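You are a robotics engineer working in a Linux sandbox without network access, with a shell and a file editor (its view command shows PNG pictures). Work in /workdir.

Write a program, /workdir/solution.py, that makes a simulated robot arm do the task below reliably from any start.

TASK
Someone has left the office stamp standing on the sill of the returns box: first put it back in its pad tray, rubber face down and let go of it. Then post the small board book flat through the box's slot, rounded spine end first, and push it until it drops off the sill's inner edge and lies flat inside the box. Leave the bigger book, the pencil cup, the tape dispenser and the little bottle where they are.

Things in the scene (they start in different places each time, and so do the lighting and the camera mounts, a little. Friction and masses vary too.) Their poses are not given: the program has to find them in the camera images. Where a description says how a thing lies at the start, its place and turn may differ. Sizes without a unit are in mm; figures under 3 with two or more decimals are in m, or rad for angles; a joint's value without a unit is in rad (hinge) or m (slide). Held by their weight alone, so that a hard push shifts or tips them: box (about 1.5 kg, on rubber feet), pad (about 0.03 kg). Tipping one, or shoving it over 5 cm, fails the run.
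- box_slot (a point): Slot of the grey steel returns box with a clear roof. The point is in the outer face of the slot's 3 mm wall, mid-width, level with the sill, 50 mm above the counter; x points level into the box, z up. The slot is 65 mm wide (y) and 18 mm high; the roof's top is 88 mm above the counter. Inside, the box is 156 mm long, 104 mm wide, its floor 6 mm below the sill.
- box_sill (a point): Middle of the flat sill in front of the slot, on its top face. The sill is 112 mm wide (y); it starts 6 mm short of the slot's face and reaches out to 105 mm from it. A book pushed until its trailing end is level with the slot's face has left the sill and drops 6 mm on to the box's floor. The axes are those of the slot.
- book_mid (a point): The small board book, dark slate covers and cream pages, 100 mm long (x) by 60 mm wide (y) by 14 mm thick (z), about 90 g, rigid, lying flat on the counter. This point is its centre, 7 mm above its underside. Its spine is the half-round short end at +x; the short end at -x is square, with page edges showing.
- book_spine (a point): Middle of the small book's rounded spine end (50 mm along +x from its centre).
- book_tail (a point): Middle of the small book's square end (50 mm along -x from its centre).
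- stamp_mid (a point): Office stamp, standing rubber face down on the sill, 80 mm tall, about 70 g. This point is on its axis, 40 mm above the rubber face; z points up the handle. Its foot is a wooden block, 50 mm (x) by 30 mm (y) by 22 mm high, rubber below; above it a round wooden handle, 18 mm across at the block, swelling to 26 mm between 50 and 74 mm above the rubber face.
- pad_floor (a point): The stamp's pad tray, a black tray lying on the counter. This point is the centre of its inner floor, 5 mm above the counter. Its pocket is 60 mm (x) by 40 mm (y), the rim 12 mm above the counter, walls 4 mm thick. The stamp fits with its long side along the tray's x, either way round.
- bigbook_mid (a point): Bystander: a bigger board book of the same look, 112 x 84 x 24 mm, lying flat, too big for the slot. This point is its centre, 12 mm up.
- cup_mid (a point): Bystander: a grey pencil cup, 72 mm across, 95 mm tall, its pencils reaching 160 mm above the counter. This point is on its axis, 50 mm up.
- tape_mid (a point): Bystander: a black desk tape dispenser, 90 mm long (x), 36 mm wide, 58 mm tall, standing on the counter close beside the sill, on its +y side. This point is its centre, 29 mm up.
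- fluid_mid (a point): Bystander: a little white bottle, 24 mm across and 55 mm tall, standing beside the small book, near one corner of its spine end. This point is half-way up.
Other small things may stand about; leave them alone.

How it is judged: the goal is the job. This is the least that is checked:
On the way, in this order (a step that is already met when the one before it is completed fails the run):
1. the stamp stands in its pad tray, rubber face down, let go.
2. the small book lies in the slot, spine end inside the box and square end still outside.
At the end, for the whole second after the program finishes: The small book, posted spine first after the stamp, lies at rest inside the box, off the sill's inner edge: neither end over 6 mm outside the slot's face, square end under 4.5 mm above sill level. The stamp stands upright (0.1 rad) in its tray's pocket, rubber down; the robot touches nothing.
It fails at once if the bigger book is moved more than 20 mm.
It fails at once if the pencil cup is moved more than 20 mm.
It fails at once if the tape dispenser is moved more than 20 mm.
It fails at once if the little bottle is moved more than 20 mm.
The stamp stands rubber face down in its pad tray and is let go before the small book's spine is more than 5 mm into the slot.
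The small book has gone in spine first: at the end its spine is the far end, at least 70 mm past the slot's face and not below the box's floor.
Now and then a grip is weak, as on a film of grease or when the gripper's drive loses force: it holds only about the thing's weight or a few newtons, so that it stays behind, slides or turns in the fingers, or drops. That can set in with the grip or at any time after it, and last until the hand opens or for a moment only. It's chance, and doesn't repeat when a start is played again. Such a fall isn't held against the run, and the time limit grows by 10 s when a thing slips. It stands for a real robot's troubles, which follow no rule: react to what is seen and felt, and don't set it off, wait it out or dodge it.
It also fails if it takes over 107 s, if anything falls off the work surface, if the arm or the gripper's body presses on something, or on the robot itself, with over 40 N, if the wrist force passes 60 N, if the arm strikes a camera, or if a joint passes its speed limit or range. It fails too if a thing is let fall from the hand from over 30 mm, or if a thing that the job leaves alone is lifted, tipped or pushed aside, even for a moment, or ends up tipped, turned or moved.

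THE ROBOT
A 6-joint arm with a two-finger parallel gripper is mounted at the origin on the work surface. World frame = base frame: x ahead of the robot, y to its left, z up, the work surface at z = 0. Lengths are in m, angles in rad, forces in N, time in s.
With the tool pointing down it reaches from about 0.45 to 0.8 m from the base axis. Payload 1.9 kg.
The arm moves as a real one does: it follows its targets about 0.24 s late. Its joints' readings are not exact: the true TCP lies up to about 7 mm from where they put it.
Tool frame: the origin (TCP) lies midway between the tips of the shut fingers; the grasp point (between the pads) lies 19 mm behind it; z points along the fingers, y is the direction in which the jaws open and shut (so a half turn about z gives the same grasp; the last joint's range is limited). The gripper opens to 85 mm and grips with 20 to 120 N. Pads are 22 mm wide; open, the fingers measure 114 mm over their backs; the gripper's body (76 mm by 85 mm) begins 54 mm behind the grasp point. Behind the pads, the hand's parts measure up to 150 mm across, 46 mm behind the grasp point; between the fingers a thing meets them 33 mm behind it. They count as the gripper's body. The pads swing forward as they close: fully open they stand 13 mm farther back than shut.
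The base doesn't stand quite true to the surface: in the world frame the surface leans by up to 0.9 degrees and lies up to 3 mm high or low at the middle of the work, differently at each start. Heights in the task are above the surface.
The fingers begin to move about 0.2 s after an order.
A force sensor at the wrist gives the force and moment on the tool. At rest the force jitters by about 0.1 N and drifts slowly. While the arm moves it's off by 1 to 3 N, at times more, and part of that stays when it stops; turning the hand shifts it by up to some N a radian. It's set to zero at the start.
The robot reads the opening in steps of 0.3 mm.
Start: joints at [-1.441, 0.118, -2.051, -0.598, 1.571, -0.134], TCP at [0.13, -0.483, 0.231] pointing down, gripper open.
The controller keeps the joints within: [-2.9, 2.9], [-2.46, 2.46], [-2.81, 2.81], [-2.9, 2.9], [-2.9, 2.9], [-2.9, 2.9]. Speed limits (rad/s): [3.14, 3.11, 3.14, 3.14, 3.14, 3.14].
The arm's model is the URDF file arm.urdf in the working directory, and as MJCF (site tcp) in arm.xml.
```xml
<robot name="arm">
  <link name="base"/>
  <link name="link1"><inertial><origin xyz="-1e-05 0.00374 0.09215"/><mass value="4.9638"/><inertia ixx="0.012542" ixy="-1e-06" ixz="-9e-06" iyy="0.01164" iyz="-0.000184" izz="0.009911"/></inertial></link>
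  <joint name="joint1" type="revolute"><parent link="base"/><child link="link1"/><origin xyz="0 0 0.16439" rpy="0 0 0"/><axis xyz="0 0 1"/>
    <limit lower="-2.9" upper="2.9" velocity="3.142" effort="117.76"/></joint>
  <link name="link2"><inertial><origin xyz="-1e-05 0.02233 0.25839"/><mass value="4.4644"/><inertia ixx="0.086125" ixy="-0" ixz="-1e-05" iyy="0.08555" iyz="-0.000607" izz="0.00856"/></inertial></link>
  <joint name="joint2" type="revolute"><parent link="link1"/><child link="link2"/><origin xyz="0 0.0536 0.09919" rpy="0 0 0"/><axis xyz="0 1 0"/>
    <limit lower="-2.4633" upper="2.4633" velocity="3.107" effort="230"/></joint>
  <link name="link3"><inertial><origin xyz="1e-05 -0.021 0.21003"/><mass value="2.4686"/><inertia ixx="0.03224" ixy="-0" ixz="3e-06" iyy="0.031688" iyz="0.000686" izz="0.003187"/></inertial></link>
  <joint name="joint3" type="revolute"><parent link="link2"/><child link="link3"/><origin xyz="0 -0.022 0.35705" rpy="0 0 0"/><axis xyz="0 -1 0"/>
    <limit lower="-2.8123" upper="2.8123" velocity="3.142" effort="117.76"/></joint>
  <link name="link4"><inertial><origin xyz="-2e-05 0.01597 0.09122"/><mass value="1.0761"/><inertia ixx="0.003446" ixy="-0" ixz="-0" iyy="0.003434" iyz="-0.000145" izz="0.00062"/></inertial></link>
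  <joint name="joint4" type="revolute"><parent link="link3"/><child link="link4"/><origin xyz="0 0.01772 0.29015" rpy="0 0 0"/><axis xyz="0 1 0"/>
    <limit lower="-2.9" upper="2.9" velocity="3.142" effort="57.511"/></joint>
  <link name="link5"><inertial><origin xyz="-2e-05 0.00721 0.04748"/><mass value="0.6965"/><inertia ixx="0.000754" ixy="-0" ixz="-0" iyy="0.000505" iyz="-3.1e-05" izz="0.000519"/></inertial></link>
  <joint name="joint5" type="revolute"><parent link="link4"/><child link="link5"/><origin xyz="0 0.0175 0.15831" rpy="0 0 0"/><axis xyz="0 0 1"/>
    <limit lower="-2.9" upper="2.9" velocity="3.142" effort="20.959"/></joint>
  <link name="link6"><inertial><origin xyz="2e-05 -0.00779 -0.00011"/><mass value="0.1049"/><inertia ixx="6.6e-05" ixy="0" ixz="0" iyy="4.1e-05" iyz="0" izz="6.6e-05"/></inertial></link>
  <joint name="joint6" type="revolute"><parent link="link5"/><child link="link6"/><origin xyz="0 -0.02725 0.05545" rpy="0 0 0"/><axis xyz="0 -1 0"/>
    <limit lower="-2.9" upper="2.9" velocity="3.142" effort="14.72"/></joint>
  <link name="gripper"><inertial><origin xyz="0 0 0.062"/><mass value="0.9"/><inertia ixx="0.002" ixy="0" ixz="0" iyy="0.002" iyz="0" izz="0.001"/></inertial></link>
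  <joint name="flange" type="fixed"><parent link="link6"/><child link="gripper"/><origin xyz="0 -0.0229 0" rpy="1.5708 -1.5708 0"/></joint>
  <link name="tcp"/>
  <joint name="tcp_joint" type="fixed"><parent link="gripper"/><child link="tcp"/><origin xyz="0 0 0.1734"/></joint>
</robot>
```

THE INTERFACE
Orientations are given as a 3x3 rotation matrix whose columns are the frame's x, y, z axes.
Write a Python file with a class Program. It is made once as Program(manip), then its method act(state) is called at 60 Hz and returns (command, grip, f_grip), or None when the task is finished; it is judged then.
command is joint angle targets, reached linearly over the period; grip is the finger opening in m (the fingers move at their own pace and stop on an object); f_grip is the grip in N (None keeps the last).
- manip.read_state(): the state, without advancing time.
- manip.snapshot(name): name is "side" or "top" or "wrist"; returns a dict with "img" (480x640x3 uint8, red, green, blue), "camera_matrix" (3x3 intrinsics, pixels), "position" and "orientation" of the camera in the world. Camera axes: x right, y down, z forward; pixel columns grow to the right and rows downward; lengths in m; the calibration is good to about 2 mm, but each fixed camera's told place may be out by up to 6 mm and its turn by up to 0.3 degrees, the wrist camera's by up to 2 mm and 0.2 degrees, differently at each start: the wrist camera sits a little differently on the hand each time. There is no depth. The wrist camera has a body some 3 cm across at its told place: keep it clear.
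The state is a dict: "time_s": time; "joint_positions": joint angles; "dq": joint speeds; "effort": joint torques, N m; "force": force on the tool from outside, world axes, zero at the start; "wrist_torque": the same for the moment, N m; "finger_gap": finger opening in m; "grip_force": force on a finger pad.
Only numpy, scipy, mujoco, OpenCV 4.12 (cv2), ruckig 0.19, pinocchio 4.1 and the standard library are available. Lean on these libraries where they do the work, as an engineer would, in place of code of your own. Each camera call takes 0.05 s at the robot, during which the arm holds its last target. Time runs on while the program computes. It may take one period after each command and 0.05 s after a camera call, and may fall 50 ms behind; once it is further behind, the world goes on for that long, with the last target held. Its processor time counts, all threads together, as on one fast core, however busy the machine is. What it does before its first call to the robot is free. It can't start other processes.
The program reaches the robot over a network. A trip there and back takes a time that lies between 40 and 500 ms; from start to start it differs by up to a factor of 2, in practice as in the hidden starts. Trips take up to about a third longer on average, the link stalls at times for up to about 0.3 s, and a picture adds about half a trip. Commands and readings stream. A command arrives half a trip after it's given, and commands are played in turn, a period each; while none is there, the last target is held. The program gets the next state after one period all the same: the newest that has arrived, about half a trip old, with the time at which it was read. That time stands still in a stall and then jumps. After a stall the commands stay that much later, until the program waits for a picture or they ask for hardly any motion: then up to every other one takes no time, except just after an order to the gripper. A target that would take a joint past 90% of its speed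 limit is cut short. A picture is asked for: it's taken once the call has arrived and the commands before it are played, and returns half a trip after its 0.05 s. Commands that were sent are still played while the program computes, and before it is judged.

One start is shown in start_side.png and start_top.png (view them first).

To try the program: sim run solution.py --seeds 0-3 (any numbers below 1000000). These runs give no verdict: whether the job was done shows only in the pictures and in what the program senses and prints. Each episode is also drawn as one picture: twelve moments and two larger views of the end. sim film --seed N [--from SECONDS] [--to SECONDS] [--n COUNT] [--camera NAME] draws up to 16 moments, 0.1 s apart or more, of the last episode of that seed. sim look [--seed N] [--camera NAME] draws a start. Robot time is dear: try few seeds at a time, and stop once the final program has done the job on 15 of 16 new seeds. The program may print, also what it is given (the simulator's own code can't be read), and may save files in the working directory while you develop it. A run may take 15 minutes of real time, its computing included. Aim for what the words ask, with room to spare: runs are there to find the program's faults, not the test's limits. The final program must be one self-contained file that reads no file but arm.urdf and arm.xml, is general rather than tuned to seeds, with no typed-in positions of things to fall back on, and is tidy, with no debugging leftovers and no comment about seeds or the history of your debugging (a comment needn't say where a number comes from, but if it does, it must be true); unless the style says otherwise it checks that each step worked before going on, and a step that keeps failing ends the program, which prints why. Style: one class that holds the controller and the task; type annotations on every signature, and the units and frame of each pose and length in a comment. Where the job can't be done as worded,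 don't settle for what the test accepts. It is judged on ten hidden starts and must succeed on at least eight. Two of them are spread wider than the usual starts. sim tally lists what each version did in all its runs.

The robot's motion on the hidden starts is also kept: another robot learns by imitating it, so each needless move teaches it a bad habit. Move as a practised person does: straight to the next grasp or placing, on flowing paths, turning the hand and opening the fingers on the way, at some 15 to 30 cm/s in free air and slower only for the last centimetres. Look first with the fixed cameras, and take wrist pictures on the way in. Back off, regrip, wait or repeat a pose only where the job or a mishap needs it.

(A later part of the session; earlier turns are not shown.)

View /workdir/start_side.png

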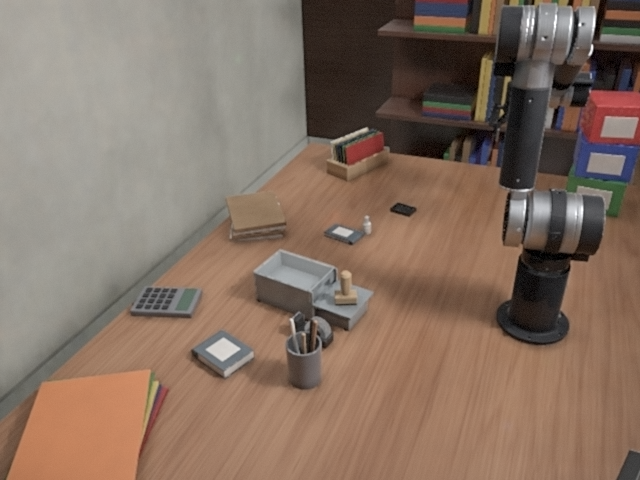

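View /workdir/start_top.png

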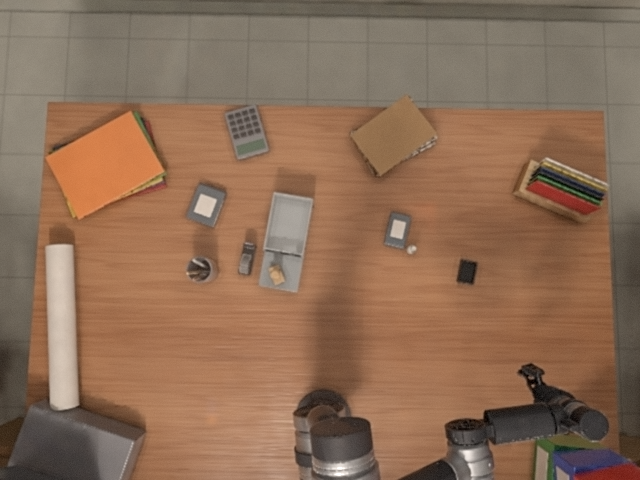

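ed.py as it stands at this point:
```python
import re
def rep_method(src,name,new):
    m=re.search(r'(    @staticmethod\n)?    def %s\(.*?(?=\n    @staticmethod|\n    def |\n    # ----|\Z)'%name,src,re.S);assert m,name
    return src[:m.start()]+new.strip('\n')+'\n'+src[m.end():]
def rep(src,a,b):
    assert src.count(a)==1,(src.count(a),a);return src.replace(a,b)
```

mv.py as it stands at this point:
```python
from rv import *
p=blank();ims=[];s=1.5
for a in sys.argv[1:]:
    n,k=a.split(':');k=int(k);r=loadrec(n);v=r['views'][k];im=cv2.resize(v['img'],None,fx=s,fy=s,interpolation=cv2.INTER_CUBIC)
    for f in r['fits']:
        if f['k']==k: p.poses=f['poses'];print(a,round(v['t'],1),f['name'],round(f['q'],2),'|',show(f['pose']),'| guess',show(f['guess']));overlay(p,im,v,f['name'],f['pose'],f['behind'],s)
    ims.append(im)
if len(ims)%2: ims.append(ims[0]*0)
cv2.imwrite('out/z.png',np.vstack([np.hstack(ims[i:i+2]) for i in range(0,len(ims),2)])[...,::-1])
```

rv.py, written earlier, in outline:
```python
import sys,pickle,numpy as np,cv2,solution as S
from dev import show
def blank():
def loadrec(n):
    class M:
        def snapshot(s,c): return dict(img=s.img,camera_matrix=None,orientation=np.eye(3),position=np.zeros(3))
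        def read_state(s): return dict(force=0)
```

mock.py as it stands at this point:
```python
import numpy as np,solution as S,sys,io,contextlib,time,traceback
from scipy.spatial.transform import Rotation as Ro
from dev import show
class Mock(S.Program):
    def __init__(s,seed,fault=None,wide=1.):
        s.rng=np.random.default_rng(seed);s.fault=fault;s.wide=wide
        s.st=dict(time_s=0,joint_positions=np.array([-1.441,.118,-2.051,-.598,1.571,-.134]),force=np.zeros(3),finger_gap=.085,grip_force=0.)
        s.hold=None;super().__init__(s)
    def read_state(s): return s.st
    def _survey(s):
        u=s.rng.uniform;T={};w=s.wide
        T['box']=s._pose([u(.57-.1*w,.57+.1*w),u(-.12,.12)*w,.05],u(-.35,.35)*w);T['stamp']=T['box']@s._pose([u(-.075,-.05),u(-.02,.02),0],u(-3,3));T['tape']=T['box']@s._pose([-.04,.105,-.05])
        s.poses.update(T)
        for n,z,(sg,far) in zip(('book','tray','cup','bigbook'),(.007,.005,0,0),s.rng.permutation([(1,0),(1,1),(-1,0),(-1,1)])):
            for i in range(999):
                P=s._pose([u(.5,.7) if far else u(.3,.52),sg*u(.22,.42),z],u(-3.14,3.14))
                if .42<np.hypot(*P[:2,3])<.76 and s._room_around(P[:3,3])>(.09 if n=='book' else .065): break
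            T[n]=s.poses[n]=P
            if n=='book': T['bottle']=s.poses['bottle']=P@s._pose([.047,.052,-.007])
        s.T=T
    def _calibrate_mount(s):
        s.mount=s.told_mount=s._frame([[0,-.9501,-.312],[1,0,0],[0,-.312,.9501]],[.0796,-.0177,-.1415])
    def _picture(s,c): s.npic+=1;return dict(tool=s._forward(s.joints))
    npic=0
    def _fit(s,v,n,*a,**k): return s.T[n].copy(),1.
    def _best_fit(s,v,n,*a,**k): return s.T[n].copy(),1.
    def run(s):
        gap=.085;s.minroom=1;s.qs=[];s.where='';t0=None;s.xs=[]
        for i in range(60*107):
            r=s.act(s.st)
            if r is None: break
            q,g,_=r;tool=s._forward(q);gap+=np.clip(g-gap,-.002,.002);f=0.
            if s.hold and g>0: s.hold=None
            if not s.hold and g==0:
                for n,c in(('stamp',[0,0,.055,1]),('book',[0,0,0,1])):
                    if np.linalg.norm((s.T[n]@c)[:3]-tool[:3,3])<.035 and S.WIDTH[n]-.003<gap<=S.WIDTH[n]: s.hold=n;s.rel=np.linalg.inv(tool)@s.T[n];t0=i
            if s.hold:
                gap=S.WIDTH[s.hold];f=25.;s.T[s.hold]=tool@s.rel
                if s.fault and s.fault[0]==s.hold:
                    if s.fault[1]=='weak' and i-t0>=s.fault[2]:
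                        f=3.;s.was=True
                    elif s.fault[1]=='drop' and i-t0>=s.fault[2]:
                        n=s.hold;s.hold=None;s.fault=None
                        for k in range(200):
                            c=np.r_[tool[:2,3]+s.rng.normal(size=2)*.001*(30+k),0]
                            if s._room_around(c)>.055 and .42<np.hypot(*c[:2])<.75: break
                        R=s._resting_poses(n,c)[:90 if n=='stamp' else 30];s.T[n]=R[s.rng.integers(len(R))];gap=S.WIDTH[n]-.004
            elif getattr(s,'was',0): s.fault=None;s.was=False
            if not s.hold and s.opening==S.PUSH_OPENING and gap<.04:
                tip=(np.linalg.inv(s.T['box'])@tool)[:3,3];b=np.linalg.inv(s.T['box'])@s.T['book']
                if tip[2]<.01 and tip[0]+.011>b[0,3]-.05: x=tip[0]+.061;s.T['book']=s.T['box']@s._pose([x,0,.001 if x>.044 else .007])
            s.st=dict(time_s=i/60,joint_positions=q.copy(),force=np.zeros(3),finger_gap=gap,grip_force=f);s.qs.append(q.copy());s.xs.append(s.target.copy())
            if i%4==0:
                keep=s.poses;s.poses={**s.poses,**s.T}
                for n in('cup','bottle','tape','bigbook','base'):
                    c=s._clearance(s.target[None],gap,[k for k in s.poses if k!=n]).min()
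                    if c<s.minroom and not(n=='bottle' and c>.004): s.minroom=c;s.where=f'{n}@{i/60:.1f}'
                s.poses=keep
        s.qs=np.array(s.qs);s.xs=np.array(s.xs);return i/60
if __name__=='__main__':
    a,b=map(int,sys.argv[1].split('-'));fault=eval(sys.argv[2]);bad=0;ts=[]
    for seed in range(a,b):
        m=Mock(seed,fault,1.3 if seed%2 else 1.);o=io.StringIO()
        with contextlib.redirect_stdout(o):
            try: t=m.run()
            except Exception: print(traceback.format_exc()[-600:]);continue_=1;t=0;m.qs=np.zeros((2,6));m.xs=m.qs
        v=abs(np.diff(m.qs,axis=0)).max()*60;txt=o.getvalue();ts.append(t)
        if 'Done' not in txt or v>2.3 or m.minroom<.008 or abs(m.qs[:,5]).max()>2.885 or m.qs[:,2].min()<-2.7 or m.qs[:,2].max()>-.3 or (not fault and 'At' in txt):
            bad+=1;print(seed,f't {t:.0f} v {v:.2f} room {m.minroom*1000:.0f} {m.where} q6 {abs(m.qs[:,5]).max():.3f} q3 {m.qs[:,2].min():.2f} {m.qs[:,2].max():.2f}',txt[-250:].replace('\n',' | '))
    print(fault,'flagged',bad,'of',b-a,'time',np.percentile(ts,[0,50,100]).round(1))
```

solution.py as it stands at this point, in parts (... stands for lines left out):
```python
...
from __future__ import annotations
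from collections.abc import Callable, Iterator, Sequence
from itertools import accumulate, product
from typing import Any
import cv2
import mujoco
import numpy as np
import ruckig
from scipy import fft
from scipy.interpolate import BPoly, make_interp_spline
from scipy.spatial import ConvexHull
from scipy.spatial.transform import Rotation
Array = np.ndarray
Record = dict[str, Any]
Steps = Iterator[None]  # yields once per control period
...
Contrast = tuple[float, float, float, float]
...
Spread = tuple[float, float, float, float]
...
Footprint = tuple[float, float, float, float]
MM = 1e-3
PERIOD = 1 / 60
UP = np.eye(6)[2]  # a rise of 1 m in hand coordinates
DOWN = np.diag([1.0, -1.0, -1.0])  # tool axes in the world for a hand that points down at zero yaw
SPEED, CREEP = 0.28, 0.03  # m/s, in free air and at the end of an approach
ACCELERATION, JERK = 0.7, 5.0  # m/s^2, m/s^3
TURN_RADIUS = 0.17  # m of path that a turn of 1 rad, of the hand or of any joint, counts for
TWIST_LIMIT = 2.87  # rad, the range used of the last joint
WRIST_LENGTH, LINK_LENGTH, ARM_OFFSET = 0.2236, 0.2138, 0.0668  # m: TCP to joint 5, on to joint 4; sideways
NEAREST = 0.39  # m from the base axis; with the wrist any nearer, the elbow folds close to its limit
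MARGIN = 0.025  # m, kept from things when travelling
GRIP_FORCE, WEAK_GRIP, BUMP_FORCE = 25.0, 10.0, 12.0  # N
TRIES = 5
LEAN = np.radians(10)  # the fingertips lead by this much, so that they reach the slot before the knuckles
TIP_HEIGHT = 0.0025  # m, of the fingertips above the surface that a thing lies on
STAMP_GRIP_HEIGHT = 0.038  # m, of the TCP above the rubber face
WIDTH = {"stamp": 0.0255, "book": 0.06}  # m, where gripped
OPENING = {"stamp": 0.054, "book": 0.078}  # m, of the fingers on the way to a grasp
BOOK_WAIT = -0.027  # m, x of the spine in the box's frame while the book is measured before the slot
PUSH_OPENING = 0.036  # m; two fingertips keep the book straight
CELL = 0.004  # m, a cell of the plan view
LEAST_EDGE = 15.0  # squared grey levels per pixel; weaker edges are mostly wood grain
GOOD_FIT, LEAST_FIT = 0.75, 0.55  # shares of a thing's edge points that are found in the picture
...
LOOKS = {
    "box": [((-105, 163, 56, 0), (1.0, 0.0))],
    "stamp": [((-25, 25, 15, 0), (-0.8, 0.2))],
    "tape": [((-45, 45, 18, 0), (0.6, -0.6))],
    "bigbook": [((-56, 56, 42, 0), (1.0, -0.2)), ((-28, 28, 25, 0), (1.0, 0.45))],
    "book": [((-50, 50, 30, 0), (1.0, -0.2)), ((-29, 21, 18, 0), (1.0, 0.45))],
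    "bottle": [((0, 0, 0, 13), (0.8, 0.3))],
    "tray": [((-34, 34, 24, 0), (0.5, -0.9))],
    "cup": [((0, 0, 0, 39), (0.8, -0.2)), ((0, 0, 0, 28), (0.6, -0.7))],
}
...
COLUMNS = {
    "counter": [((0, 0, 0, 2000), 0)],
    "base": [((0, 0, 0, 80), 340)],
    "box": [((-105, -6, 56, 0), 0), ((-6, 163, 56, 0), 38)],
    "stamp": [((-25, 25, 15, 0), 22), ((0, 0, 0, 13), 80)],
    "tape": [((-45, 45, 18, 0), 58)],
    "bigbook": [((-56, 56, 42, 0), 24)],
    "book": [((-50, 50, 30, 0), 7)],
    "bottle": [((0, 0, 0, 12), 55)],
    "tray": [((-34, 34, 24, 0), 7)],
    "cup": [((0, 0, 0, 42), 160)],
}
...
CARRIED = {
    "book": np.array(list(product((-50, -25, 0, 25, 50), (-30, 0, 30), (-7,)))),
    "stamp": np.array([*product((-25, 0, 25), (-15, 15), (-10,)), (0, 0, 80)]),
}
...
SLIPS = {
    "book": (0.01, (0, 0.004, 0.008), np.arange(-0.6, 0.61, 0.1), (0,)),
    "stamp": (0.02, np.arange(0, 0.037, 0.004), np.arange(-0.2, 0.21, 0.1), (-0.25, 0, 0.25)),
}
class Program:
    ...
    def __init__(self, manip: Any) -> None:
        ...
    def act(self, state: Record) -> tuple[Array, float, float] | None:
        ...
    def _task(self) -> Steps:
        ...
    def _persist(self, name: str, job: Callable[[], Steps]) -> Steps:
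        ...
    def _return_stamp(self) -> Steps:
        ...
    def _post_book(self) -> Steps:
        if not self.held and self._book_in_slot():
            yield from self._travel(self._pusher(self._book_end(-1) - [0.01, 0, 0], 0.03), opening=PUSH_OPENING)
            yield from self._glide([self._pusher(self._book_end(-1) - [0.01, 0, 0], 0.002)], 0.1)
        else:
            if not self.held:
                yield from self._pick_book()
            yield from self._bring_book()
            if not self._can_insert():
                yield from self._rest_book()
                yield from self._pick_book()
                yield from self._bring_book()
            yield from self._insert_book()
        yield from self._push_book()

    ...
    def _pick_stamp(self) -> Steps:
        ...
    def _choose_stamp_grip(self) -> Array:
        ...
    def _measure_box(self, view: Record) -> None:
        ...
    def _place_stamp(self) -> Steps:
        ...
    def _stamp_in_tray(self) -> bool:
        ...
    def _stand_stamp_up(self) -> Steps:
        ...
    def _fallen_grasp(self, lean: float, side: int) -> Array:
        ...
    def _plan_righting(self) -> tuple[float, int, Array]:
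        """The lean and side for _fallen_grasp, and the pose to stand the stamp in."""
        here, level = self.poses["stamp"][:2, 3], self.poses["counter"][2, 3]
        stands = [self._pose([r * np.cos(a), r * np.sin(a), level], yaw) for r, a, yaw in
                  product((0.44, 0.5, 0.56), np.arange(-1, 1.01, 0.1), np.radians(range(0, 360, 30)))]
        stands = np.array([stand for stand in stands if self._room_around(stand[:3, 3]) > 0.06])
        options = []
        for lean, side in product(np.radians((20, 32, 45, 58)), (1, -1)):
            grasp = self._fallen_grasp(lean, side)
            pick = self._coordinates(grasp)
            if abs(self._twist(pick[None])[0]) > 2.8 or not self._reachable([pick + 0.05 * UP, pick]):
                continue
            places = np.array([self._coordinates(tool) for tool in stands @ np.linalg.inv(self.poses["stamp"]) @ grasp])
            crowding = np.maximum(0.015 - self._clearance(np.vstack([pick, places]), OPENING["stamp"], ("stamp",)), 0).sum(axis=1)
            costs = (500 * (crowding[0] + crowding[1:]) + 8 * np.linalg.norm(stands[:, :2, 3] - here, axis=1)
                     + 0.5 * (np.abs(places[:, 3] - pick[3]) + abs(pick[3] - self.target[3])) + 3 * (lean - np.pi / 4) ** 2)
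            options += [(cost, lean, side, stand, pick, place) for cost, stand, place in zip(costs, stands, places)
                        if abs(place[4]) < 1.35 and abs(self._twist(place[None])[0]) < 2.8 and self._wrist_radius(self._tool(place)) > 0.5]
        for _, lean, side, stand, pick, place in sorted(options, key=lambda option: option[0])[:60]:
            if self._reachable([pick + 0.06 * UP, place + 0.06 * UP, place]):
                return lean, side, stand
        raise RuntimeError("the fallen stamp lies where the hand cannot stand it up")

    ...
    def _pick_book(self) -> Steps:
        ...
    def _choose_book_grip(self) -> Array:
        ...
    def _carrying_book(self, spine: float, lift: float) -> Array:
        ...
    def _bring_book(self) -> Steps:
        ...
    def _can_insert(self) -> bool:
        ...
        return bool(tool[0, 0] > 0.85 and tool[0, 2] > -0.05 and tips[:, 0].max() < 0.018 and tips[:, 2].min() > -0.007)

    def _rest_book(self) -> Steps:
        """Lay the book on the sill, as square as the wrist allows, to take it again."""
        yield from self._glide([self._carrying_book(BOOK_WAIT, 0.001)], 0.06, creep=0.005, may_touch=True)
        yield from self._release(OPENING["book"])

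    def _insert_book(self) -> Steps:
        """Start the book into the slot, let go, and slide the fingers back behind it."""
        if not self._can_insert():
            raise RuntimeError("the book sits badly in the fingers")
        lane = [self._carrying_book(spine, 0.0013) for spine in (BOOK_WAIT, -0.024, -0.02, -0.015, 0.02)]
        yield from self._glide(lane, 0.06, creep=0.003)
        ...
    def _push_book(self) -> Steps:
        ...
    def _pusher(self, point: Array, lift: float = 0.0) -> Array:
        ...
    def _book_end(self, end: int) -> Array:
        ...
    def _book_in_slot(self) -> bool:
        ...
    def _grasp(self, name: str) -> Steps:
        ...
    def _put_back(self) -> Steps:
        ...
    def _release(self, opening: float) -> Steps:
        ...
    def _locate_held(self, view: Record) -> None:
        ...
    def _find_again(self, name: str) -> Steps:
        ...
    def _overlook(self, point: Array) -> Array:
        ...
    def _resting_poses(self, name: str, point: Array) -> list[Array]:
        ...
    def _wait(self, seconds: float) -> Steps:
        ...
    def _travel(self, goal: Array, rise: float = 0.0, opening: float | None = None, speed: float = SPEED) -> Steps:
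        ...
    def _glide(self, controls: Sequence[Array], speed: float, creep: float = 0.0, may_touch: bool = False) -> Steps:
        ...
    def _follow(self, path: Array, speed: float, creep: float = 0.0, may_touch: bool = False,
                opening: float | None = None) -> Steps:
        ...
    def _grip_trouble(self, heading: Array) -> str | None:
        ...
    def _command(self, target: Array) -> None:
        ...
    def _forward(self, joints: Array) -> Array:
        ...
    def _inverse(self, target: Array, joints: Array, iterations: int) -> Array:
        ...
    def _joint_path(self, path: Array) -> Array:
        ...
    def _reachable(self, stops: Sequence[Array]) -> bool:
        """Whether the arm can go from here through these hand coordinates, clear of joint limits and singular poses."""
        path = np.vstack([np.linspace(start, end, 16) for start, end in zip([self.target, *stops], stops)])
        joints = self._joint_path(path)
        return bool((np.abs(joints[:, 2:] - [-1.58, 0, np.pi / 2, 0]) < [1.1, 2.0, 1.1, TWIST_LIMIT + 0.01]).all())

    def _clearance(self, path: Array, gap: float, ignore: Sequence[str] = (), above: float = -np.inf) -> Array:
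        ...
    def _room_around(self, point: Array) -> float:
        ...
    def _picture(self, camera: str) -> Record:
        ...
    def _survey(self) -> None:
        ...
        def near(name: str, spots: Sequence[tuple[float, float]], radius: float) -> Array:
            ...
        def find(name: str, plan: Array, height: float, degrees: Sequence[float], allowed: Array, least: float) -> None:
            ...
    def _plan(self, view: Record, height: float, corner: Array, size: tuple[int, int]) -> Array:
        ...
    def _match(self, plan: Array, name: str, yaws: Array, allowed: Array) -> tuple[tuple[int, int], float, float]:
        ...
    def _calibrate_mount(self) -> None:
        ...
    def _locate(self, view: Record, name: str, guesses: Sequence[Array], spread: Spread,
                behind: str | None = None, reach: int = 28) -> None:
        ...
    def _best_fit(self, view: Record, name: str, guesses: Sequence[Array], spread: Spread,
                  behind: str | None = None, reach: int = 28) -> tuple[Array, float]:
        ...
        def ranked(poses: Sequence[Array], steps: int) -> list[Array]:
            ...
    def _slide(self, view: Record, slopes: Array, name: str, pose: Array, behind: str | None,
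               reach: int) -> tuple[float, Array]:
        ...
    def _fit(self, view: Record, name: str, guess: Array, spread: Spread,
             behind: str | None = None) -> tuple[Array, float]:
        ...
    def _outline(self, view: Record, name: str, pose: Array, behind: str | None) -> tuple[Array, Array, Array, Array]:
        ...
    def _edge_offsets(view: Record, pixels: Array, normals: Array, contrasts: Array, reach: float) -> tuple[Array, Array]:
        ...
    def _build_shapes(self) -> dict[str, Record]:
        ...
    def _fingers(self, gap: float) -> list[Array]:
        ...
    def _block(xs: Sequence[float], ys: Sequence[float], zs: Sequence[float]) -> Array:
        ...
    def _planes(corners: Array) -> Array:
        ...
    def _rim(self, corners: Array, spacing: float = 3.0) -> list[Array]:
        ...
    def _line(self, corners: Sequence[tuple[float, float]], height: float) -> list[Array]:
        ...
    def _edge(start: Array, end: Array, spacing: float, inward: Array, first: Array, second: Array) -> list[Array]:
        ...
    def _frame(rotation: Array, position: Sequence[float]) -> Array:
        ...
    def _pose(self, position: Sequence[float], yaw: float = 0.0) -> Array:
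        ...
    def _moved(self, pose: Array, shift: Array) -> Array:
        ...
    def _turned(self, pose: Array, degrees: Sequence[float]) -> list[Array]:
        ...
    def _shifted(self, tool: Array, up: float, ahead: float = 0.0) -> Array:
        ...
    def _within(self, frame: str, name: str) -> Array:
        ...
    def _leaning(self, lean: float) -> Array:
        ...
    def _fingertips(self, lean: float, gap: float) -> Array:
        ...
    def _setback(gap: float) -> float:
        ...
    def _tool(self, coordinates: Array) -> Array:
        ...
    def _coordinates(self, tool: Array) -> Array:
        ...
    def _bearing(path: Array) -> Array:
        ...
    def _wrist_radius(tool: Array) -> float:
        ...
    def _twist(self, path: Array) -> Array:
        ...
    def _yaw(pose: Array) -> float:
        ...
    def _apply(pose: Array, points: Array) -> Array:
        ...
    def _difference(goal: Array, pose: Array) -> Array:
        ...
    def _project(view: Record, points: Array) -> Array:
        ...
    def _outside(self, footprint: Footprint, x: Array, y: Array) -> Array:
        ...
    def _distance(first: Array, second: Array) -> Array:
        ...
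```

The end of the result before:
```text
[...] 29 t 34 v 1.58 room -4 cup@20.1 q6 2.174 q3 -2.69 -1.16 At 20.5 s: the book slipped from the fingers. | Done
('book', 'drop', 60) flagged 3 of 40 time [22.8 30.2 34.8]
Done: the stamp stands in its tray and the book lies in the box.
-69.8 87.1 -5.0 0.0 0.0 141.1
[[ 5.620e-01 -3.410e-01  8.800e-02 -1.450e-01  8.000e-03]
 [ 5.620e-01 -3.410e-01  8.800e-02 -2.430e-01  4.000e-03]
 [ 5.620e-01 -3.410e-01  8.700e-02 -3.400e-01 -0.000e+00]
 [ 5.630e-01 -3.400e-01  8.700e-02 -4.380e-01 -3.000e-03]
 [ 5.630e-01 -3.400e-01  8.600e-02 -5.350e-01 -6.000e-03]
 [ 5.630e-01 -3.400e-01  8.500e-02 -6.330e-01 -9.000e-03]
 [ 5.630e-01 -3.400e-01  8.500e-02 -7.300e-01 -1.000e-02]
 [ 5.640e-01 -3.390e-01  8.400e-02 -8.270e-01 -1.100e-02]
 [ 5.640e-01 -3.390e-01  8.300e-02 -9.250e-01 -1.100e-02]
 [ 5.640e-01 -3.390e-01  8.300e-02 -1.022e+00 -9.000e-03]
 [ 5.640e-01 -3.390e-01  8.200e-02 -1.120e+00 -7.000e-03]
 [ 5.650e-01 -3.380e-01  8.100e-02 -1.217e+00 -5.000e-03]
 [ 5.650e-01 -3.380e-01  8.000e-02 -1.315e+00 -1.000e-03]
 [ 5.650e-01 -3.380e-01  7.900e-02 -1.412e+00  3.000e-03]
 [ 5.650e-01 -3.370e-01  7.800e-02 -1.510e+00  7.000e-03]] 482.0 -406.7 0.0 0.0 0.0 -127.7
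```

```bash
cd /workdir; python - <<'E'
from ed import *
s=open('mock.py').read()
s=rep(s,"    def _best_fit(s,v,n,*a,**k): return s.T[n].copy(),1.","""    def _best_fit(s,v,n,g,*a,**k):
        T=s.T[n].copy()
        if n in('tray','stamp') and T[:3,0]@g[0][:3,0]<0: T=s.T[n]=T@s._pose([0,0,0],np.pi)
        return T,1.""")
open('mock.py','w').write(s)
E
python - <<'E'
from mock import *
for seed in(23,30,38,42,45,48,50,53):
    m=Mock(seed,('stamp','drop',60),1.3 if seed%2 else 1.)
    with contextlib.redirect_stdout(io.StringIO()): m.run()
    T=m.T['stamp'];r=np.hypot(*T[:2,3]);print(seed,'r',r.round(2),'foot outward cos',(-T[:2,2]@T[:2,3]/r).round(2),'axis z',T[2,2].round(2),end=' ')
    for lean in(8,20,32,45):
        for side in(1,-1):
            p=m._coordinates(m._fallen_grasp(np.radians(lean),side));print(int(m._reachable([p+.05*S.UP,p])),'%.1f'%m._twist(p[None])[0],end=' | ')
    print()
E
```

```text
23 r 0.56 foot outward cos 0.81 axis z -0.03 1 0.6 | 1 -2.5 | 0 0.7 | 0 -2.5 | 0 0.7 | 0 -2.4 | 0 0.8 | 0 -2.4 | 
30 r 0.52 foot outward cos 0.95 axis z -0.22 1 -0.4 | 1 2.7 | 0 -0.5 | 0 2.7 | 0 -0.5 | 0 2.6 | 0 -0.6 | 0 2.6 | 
38 r 0.6 foot outward cos 0.89 axis z -0.22 1 0.4 | 1 -2.8 | 0 0.4 | 0 -2.7 | 0 0.4 | 0 -2.7 | 0 0.5 | 0 -2.7 | 
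42 r 0.63 foot outward cos 0.97 axis z -0.22 1 -0.2 | 1 2.9 | 1 -0.3 | 0 2.9 | 0 -0.3 | 0 2.9 | 0 -0.3 | 0 2.8 | 
45 r 0.7 foot outward cos 0.96 axis z -0.22 1 -0.3 | 1 2.8 | 1 -0.3 | 1 2.8 | 0 -0.4 | 0 2.8 | 0 -0.4 | 0 2.7 | 
48 r 0.53 foot outward cos 0.94 axis z -0.22 1 -0.4 | 1 2.7 | 0 -0.5 | 0 2.7 | 0 -0.5 | 0 2.6 | 0 -0.6 | 0 2.5 | 
50 r 0.54 foot outward cos 0.92 axis z -0.22 1 -0.5 | 1 2.6 | 0 -0.6 | 0 2.5 | 0 -0.7 | 0 2.5 | 0 -0.7 | 0 2.4 | 
53 r 0.52 foot outward cos 0.89 axis z -0.22 1 -0.7 | 1 2.5 | 0 -0.7 | 0 2.4 | 0 -0.8 | 0 2.3 | 0 -0.9 | 0 2.3 |
```

```bash
cd /workdir; sed -i 's/\[1.1, 2.0, 1.1, TWIST/[1.1, 2.45, 1.1, TWIST/; s/np.radians((20, 32, 45, 58))/np.radians((12, 22, 32, 45, 58))/; s/abs(place\[4\]) < 1.35/abs(place[4]) < 1.45/' solution.py
cat >> mock.py <<'E'
E
python - <<'E'
from ed import *
s=open('/workdir/mock.py').read()
s=rep(s,"for n in('cup','bottle','tape','bigbook','base'):","for n in('cup','bottle','tape','bigbook','base','counter'):")
s=rep(s,"and not(n=='bottle' and c>.004)","and not(n=='bottle' and c>.004) and not(n=='counter' and (c>-.001 or s.held))")
open('/workdir/mock.py','w').write(s)
E
export OMP_NUM_THREADS=1; (python mock.py 0-80 None > out/a.txt & python mock.py 0-30 "('stamp','drop',60)" > out/b.txt & python mock.py 30-60 "('stamp','drop',60)" > out/c.txt &  python mock.py 60-90 "('stamp','drop',100)" > out/d.txt & wait); cat out/[abcd].txt | sed 's/: the stamp stands.*//' | cut -c1-170
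```

```text
29 t 22 v 1.58 room 2 cup@11.6 q6 2.174 q3 -2.69 -1.16 Done
None flagged 1 of 80 time [16.6 20.4 26.9]
3 t 33 v 1.70 room 2 tape@10.9 q6 2.592 q3 -2.65 -1.54 At 5.4 s: the stamp slipped from the fingers. | Done
9 t 33 v 1.65 room 8 tape@10.9 q6 1.031 q3 -2.61 -1.27 At 6.1 s: the stamp slipped from the fingers. | Done
16 t 36 v 1.67 room -6 tape@10.7 q6 1.683 q3 -2.42 -0.84 At 6.0 s: the stamp slipped from the fingers. | Done
17 t 33 v 1.69 room 5 cup@10.5 q6 2.127 q3 -2.34 -1.53 At 5.8 s: the stamp slipped from the fingers. | Done
20 t 35 v 1.81 room -1 tape@11.0 q6 2.743 q3 -2.62 -1.25 At 5.9 s: the stamp slipped from the fingers. | Done
29 t 36 v 1.69 room 2 cup@25.6 q6 2.823 q3 -2.69 -1.20 At 5.7 s: the stamp slipped from the fingers. | Done
('stamp', 'drop', 60) flagged 6 of 30 time [24.8 33.3 36.6]
30 t 10 v 0.99 room 33 tape@5.1 q6 1.093 q3 -2.43 -2.02 7 s: the fallen stamp lies where the hand cannot stand it up. | At 9.3 s: the fallen stamp lies where the hand can
37 t 10 v 1.01 room 39 tape@5.5 q6 0.651 q3 -2.53 -1.91  s: the fallen stamp lies where the hand cannot stand it up. | At 9.8 s: the fallen stamp lies where the hand cann
45 t 36 v 1.69 room -4 tape@12.8 q6 2.828 q3 -2.44 -1.04 At 6.0 s: the stamp slipped from the fingers. | Done
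53 t 41 v 1.80 room -1 tape@11.9 q6 2.842 q3 -2.70 -0.87 At 5.9 s: the stamp slipped from the fingers. | Done
('stamp', 'drop', 60) flagged 4 of 30 time [10.  33.5 43.2]
62 t 38 v 1.76 room 6 tape@11.5 q6 2.859 q3 -2.45 -0.87 At 7.0 s: the stamp slipped from the fingers. | Done
84 t 38 v 1.78 room 2 base@20.9 q6 2.751 q3 -2.71 -1.64 At 6.4 s: the stamp slipped from the fingers. | Done
('stamp', 'drop', 100) flagged 2 of 30 time [24.2 34.3 38.5]
```

```bash
cd /workdir; sim run dev.py --seeds 2-7 | grep -v "drawn\|printed" | sed 's/  peaks (.*): / /'
```

```text
seed 2: ran (24.54 s, 0.66 s of it while the program computed)
 {'wrist_N': 9.18, 'joint_speed': 0.44}
    Done: the stamp stands in its tray and the book lies in the box.
    rec 35398 support pads:1.00 box:1.00 stamp:0.95 stamp:0.98 tray:0.98 stamp:0.89 book:0.95 book:0.93 box:0.97 book:0.96 box:0.95 book:0.83
    stamp in tray -0.5 -0.4 0.4 0.8 -0.1 0.2 | book in box 47.0 -1.2 2.5 0.9 -0.0 -0.2
    entry y -0.5..-0.2  z 1.7..2.2 max F 24.0 twist 2.47
seed 3: ran (26.22 s, 0.58 s of it while the program computed)
 {'wrist_N': 5.57, 'joint_speed': 0.33}
    Done: the stamp stands in its tray and the book lies in the box.
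    rec 95238 support pads:1.00 box:0.77 stamp:0.92 stamp:0.89 tray:0.97 stamp:0.90 book:1.00 book:0.95 box:0.96 book:0.95 box:0.98 book:0.83
    stamp in tray 0.2 -0.3 0.1 0.9 -0.0 -0.2 | book in box 47.5 2.4 2.2 1.1 -0.1 -0.0
    entry y -2.4..-0.4  z 1.6..1.9 max F 21.9 twist 2.10
seed 4: ran (69.08 s, 6.32 s of it while the program computed)
 {'wrist_N': 27.49, 'joint_speed': 0.52}
    At 31.2 s: the wrist camera does not show the book where it should be.
    At 42.7 s: the book is nowhere to be seen.
    At 57.0 s: the wrist camera does not show the book where it should be.
    At 66.8 s: the wrist camera does not show the book where it should be.
    At 67.7 s: the hand met something on its way.
    Stopped: the book is not in its place after 5 tries.
    rec 91228 support pads:0.99 box:0.91 stamp:0.96 stamp:0.86 tray:0.92 stamp:0.87 book:0.99 book:0.92 box:1.00 book:0.92 book:0.98 box:0.97 book:0.79 box:0.79 book:0.53 book:0.43 book:0.55 book:0.42 book:0.54 book:0.30 book:0.31 book:0.43 book:0.54 book:0.42 book:0.58 book:0.35 book:0.32 book:0.00 book:0.66 book:0.64 book:0.66 book:0.91 book:0.20
    stamp in tray -0.9 1.1 -0.8 1.8 0.2 0.1 | book in box -47.8 -4.7 -42.0 -0.1 -0.9 89.6
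    entry y -0.6..-0.4  z 0.6..1.4 max F 26.7 twist 2.86
seed 5: ran (25.33 s, 0.42 s of it while the program computed)
 {'wrist_N': 7.64, 'joint_speed': 0.35}
    Done: the stamp stands in its tray and the book lies in the box.
    rec 61211 support pads:0.99 box:0.99 stamp:0.94 stamp:0.94 tray:0.99 stamp:0.87 book:0.97 book:0.91 box:0.95 book:0.80 box:0.74 book:0.80
    stamp in tray -0.1 -0.2 -0.5 1.4 0.7 -0.7 | book in box 49.3 -1.2 2.0 0.8 -0.5 -0.2
    entry y 0.2..0.9  z 1.7..1.9 max F 13.0 twist 2.45
seed 6: ran (82.88 s, 7.62 s of it while the program computed)
 {'wrist_N': 6.08, 'joint_speed': 0.52}
    At 25.7 s: the wrist camera does not show the book where it should be.
    At 39.3 s: the wrist camera does not show the book where it should be.
    At 52.1 s: the wrist camera does not show the book where it should be.
    At 66.1 s: the fingers get no firm hold of the book.
    At 81.4 s: the fingers get no firm hold of the book.
    Stopped: the book is not in its place after 5 tries.
    rec 76887 support pads:1.00 box:1.00 stamp:0.95 stamp:0.77 tray:0.88 stamp:0.65 book:0.97 book:0.94 box:0.98 book:0.86 box:0.80 book:0.52 book:0.42 book:0.51 book:0.48 book:0.54 book:0.50 book:0.68 book:0.41 book:0.49 book:0.68 book:0.57 book:0.15 book:0.60 book:0.42 book:0.64 book:0.65 book:0.66 book:0.64 book:0.64 book:0.65 book:0.65 book:0.70 book:0.56 book:0.53 book:0.67 book:0.59 book:0.68
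    stamp in tray 1.3 -0.8 1.2 0.3 -0.1 -0.1 | book in box 100.9 325.0 -7.9 -0.8 3.4 14.4
    entry y -0.3..-0.3  z 1.1..1.3 max F 8.8 twist 2.33
seed 7: ran (25.87 s, 0.34 s of it while the program computed)
 {'wrist_N': 11.51, 'joint_speed': 0.49}
    Done: the stamp stands in its tray and the book lies in the box.
    rec 29430 support pads:1.00 box:0.81 stamp:0.90 stamp:0.90 tray:0.91 stamp:0.79 book:0.97 book:0.97 box:0.97 book:0.97 box:0.74 book:0.64
    stamp in tray 1.7 1.5 0.6 2.2 -1.2 -0.2 | book in box 48.5 -0.1 2.8 0.6 -0.1 -0.1
    entry y -0.5..0.6  z 1.1..1.8 max F 11.9 twist 2.62
6 run
```

```bash
cd /workdir; python mv.py 91228:10 76887:8 29430:8 35398:8 95238:2 76887:4
```

View /workdir/out/z.png

```text
91228:10 31.2 box 0.79 | 521.8 46.9 55.1 0.0 0.3 -16.4 | guess 522.8 47.1 56.0 0.3 -0.4 -16.4
91228:10 31.2 book 0.53 | 567.5 33.5 57.3 -0.4 0.2 -16.3 | guess 569.8 32.8 61.8 0.0 0.3 -16.4
76887:8 25.7 box 0.8 | 524.7 76.5 54.6 0.2 0.3 -4.7 | guess 525.4 76.9 55.5 0.3 0.2 -4.7
76887:8 25.7 book 0.52 | 573.0 72.4 54.5 -0.6 -1.4 -5.0 | guess 574.5 72.4 61.3 0.2 0.3 -4.7
29430:8 24.4 box 0.74 | 517.3 126.2 55.1 0.9 -0.5 -10.6 | guess 518.4 126.6 55.8 0.9 -0.5 -10.7
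29430:8 24.4 book 0.64 | 565.0 117.1 58.3 1.5 -0.6 -10.7 | guess 566.4 116.9 62.5 0.9 -0.5 -10.6
35398:8 23.1 box 0.95 | 541.4 74.8 52.3 1.0 -0.6 -16.2 | guess 541.3 75.0 53.7 0.9 -0.8 -16.3
35398:8 23.1 book 0.83 | 586.2 60.5 55.2 2.0 -0.6 -16.4 | guess 589.3 60.7 59.8 1.0 -0.6 -16.2
95238:2 4.0 box 0.77 | 626.0 12.9 53.6 0.1 -1.6 3.3 | guess 624.0 8.0 50.0 0.0 0.0 4.0
95238:2 4.0 stamp 0.92 | 568.3 12.3 51.9 -0.9 -1.3 46.2 | guess 566.0 13.7 52.0 -0.9 -1.3 42.3
76887:4 11.0 stamp 0.65 | 483.7 -396.9 10.7 0.1 -0.1 28.1 | guess 482.2 -396.7 10.0 -0.2 0.1 28.2
```

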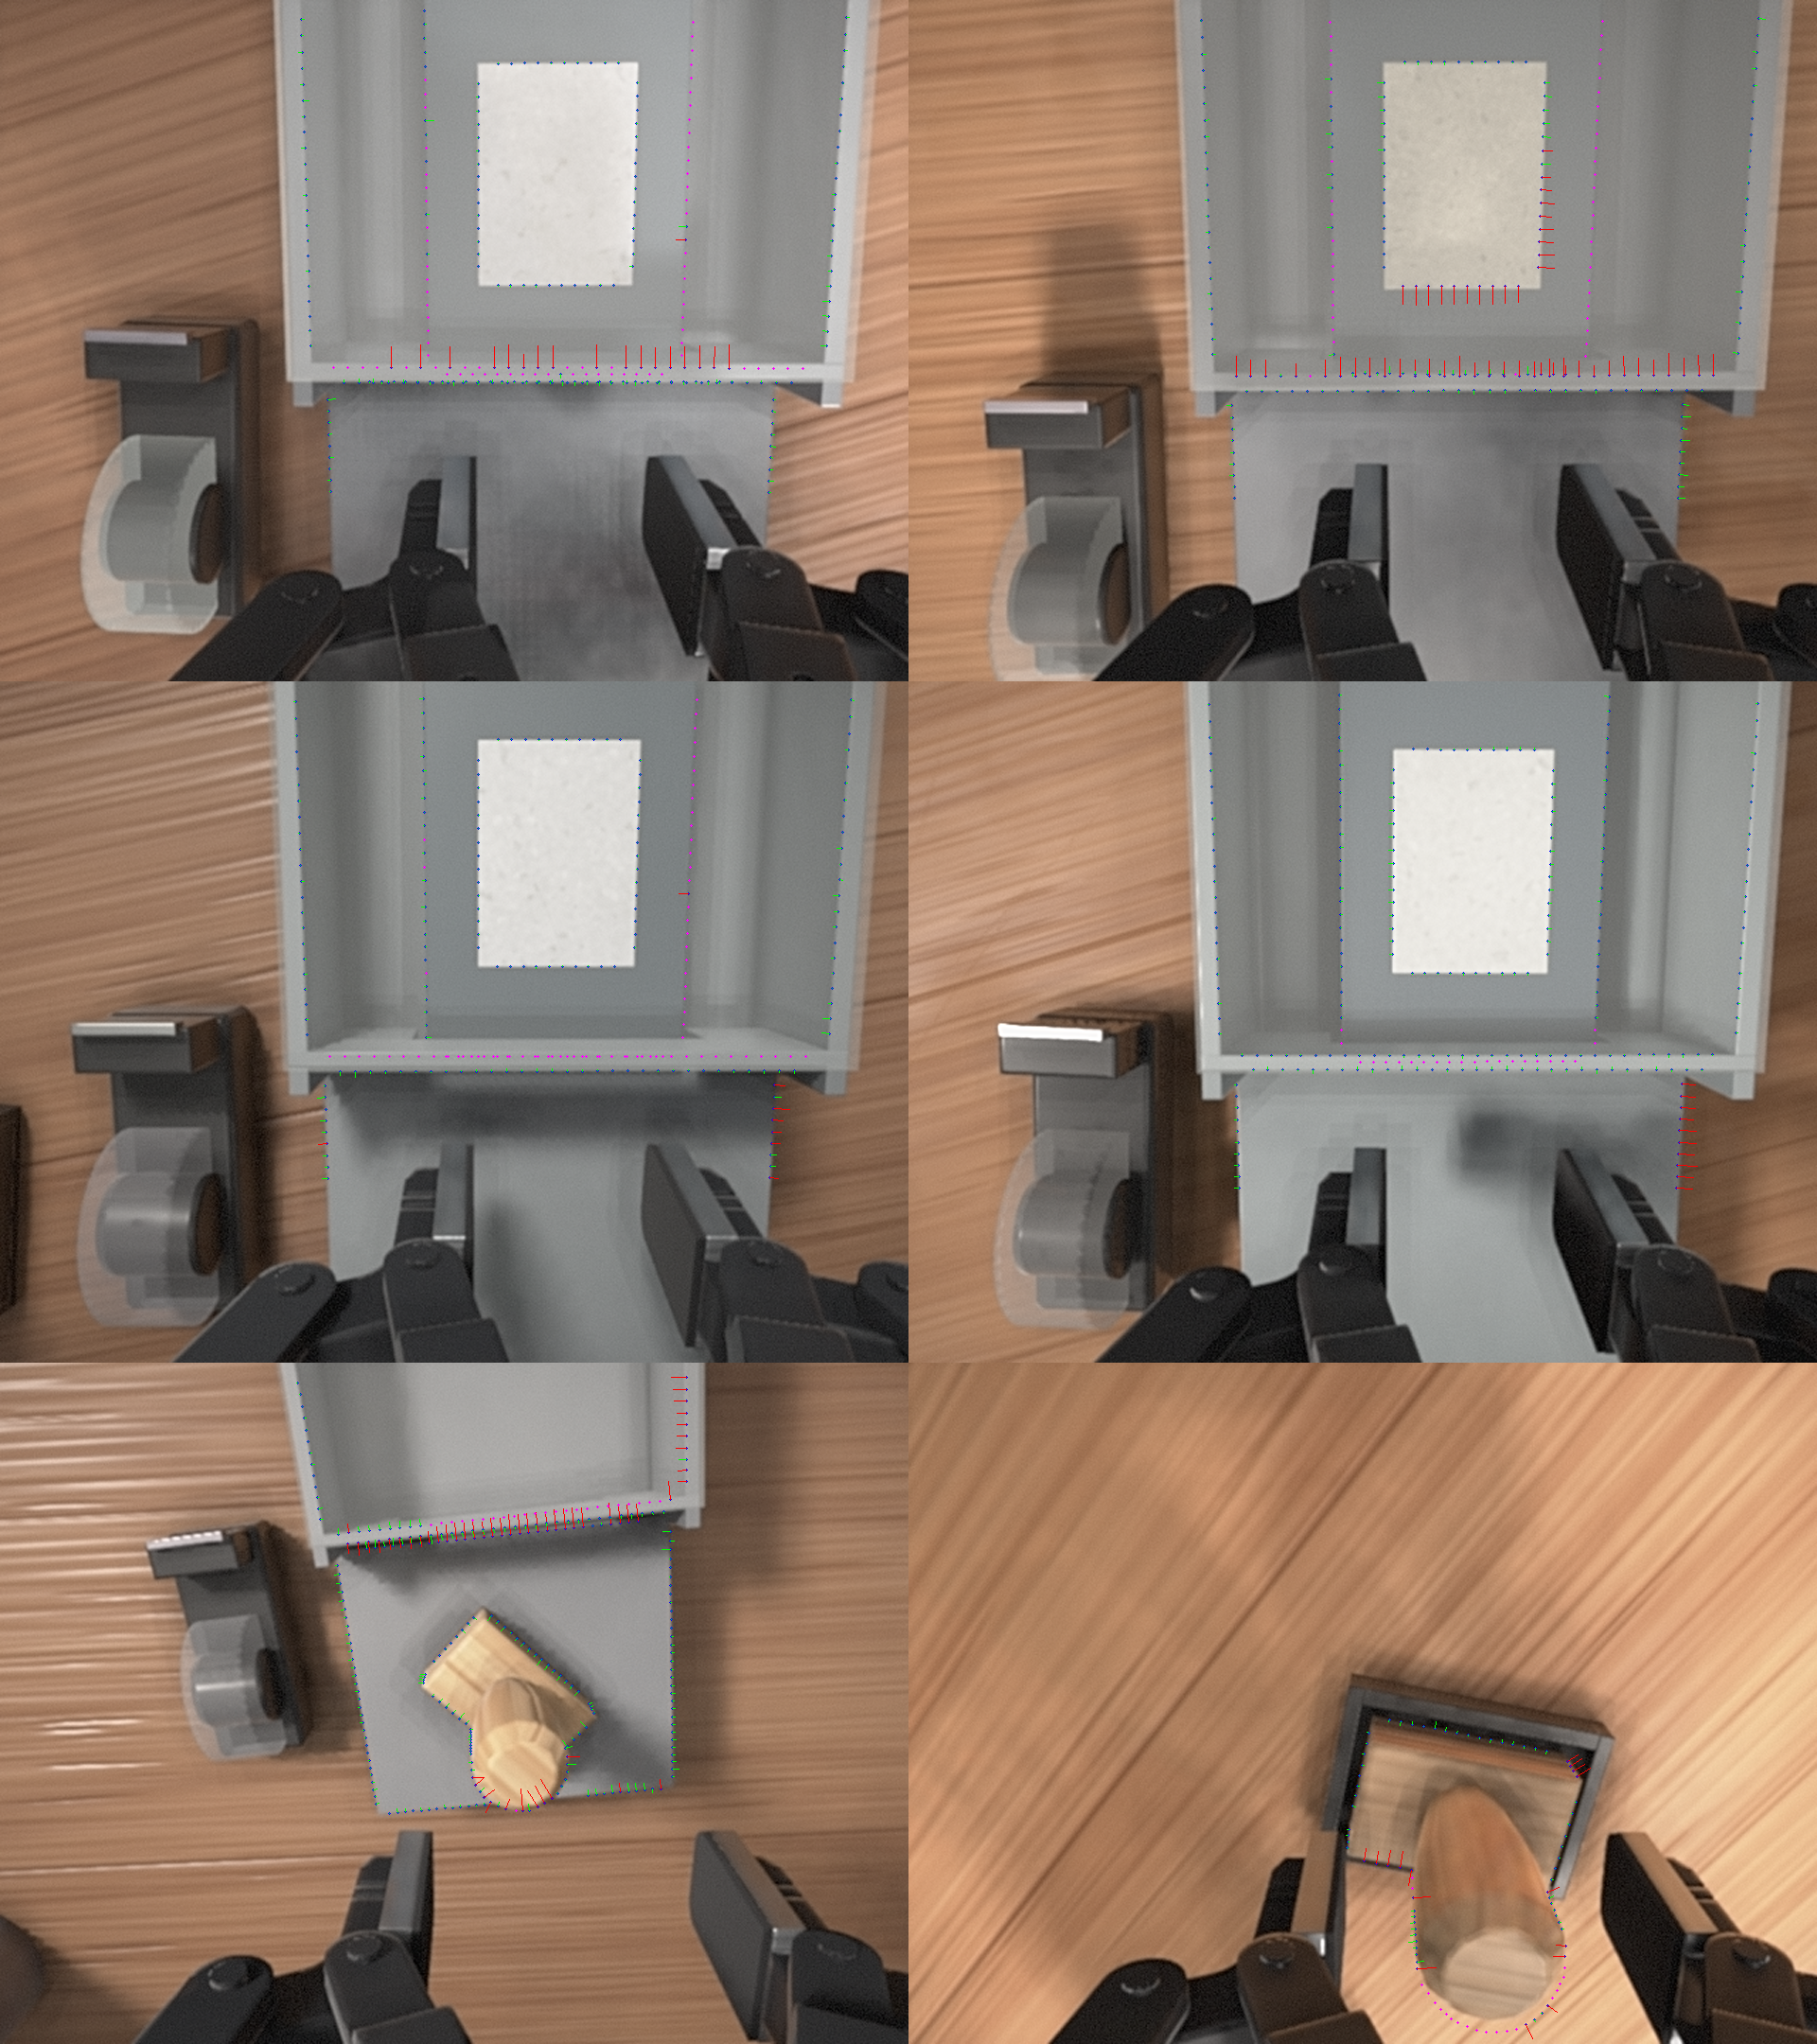

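```bash
cd /workdir; cat > t7.py <<'E'
from rv import *
import glob
src=open('solution.py').read()
R={n[4:9]:loadrec(n[4:9]) for n in glob.glob('rec/*.pkl')}
for z in (33,33.5,34,34.5,35):
    ns={};exec(src.replace('], 35)','], %s)'%z).replace('(-47, 35)','(-47, %s)'%z),ns);p=ns['Program'].__new__(ns['Program']);p.shapes=p._build_shapes();E=[];D=[];Q=[]
    for n,r in R.items():
        Ts=[]
        for f in r['fits']:
            if f['name']=='box':
                p.poses=f['poses'];v=r['views'][f['k']];T,q=p._best_fit(v,'box',[f['guess']],(.02,.01,.01,.1),f['behind']);a,px,nn,c=p._outline(v,'box',T,f['behind']);o,ok=p._edge_offsets(v,px,nn,c,2.5);E.append(np.mean(np.minimum(o[ok]**2,1)));Ts.append(T);Q.append(q)
        if len(Ts)>=3: D.append([np.r_[(np.linalg.inv(Ts[-2])@T)[:3,3]*1e3,np.degrees(p._difference(np.linalg.inv(Ts[-2])@T,np.eye(4))[3:])] for T in(Ts[0],Ts[-1])])
    print(z,np.mean(E).round(3),np.mean(Q).round(3),'\n',np.mean(D,0).round(2),'\n',np.std(D,0).round(2))
E
python t7.py; python - <<'E'
from rv import *
import mujoco
p=blank();p.arm=mujoco.MjModel.from_xml_path('arm.xml');p.arm_data=mujoco.MjData(p.arm)
r=pickle.load(open('rec/95238.pkl','rb'));q=r['log'][0][0]['joint_positions'];np.set_printoptions(precision=2,suppress=True,linewidth=170);q0=None
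for i,(st,x,g,nm) in enumerate(r['log']):
    q=p._inverse(x,q,2)
    if '_insert_book' in nm and g==0 or '_bring_book/_wait' in nm:
        q0=q if q0 is None else q0
        if i%6==0: print(round(st['time_s'],2),(q-q0)[:4]*1e3,(st['joint_positions']-q0)[:4]*1e3,st['effort'][:4])
E
```

```text
33 0.182 0.911 
 [[ 0.69  0.6   0.85 -0.15 -0.24 -0.01]
 [-0.11 -0.42  0.86  0.03 -0.12  0.03]] 
 [[0.37 0.3  0.36 0.27 0.48 0.12]
 [1.33 0.19 0.36 0.36 0.56 0.09]]
33.5 0.141 0.916 
 [[ 0.68  0.57  0.53 -0.1  -0.01 -0.03]
 [-0.74 -0.44  0.11 -0.   -0.1   0.02]] 
 [[0.39 0.3  0.26 0.08 0.45 0.1 ]
 [0.42 0.11 0.19 0.16 0.26 0.05]]
34 0.134 0.929 
 [[ 0.68  0.54  0.48  0.04  0.09 -0.03]
 [-0.6  -0.46 -0.09  0.06  0.09  0.03]] 
 [[0.4  0.29 0.24 0.13 0.45 0.1 ]
 [0.52 0.1  0.13 0.09 0.22 0.03]]
34.5 0.143 0.926 
 [[ 0.67  0.54  0.41 -0.02  0.24 -0.04]
 [-0.69 -0.47 -0.3  -0.05  0.36  0.03]] 
 [[0.41 0.27 0.36 0.21 0.43 0.11]
 [0.5  0.12 0.26 0.15 0.2  0.04]]
35 0.177 0.922 
 [[ 0.67  0.59  0.03 -0.27  0.46 -0.06]
 [-0.85 -0.42 -0.88 -0.44  0.81 -0.04]] 
 [[0.41 0.25 0.49 0.11 0.46 0.1 ]
 [0.51 0.12 0.31 0.19 0.33 0.16]]
18.63 [0. 0. 0. 0.] [ 16.95 -82.33   9.17  89.74] [ -3.82 -13.63   4.53  -7.5 ]
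18.73 [0. 0. 0. 0.] [ 11.09 -49.09   5.08  53.37] [ -4.56 -24.47   3.88  -7.27]
19.09 [-0.01  0.12 -0.   -0.13] [ 2.   -4.14  0.84  3.6 ] [ -5.56 -18.29   2.44  -7.37]
19.19 [-0.88  7.43 -0.02 -8.31] [ 0.99 -2.44  0.51  1.77] [ -5.59 -17.86   2.37  -7.39]
19.29 [ -3.25  28.39   1.04 -30.65] [ 0.42 -1.41  0.31  0.92] [ -5.69 -17.62   2.35  -7.46]
19.39 [ -5.48  51.35   5.79 -51.44] [ 0.08 -0.15  0.19 -0.54] [ -5.91 -13.86   2.29  -7.7 ]
19.49 [ -5.71  68.17  21.29 -54.57] [-0.72  6.04  0.2  -8.3 ] [-6.22 -9.57  2.64 -7.82]
19.59 [ -3.82  73.35  42.65 -38.78] [ -2.41  20.93   0.19 -23.56] [ -5.89 -12.22   6.26  -7.6 ]
19.68 [ -1.71  76.71  64.18 -20.77] [ -4.12  39.12   0.8  -38.38] [ -5.53 -17.87  14.94  -7.15]
19.79 [ 0.39 80.11 85.81 -2.67] [ -4.96  57.96  12.84 -45.03] [ -5.12 -23.33  13.93  -6.96]
19.89 [  2.45  83.77 107.54  15.29] [ -4.95  67.83  32.06 -44.58] [ -2.01 -21.33  12.37  -0.81]
19.99 [  4.47  87.73 129.39  33.09] [ -4.96  73.08  53.   -30.99] [  2.41 -19.04  12.19  -1.85]
20.09 [  6.32  91.7  150.06  49.68] [ -4.87  77.21  74.09 -13.55] [  6.84 -18.85  12.59  -1.85]
20.19 [  7.42  94.23 162.64  59.67] [-2.69 81.2  95.65  4.37] [  6.07 -19.01  12.73  -1.89]
20.29 [  8.14  95.93 170.87  66.17] [  0.65  85.28 117.34  22.37] [  5.62 -19.39  12.62  -1.94]
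20.39 [  8.19  96.05 171.44  66.62] [  3.69  89.2  137.42  38.62] [  5.42 -20.18  11.74  -2.08]
```

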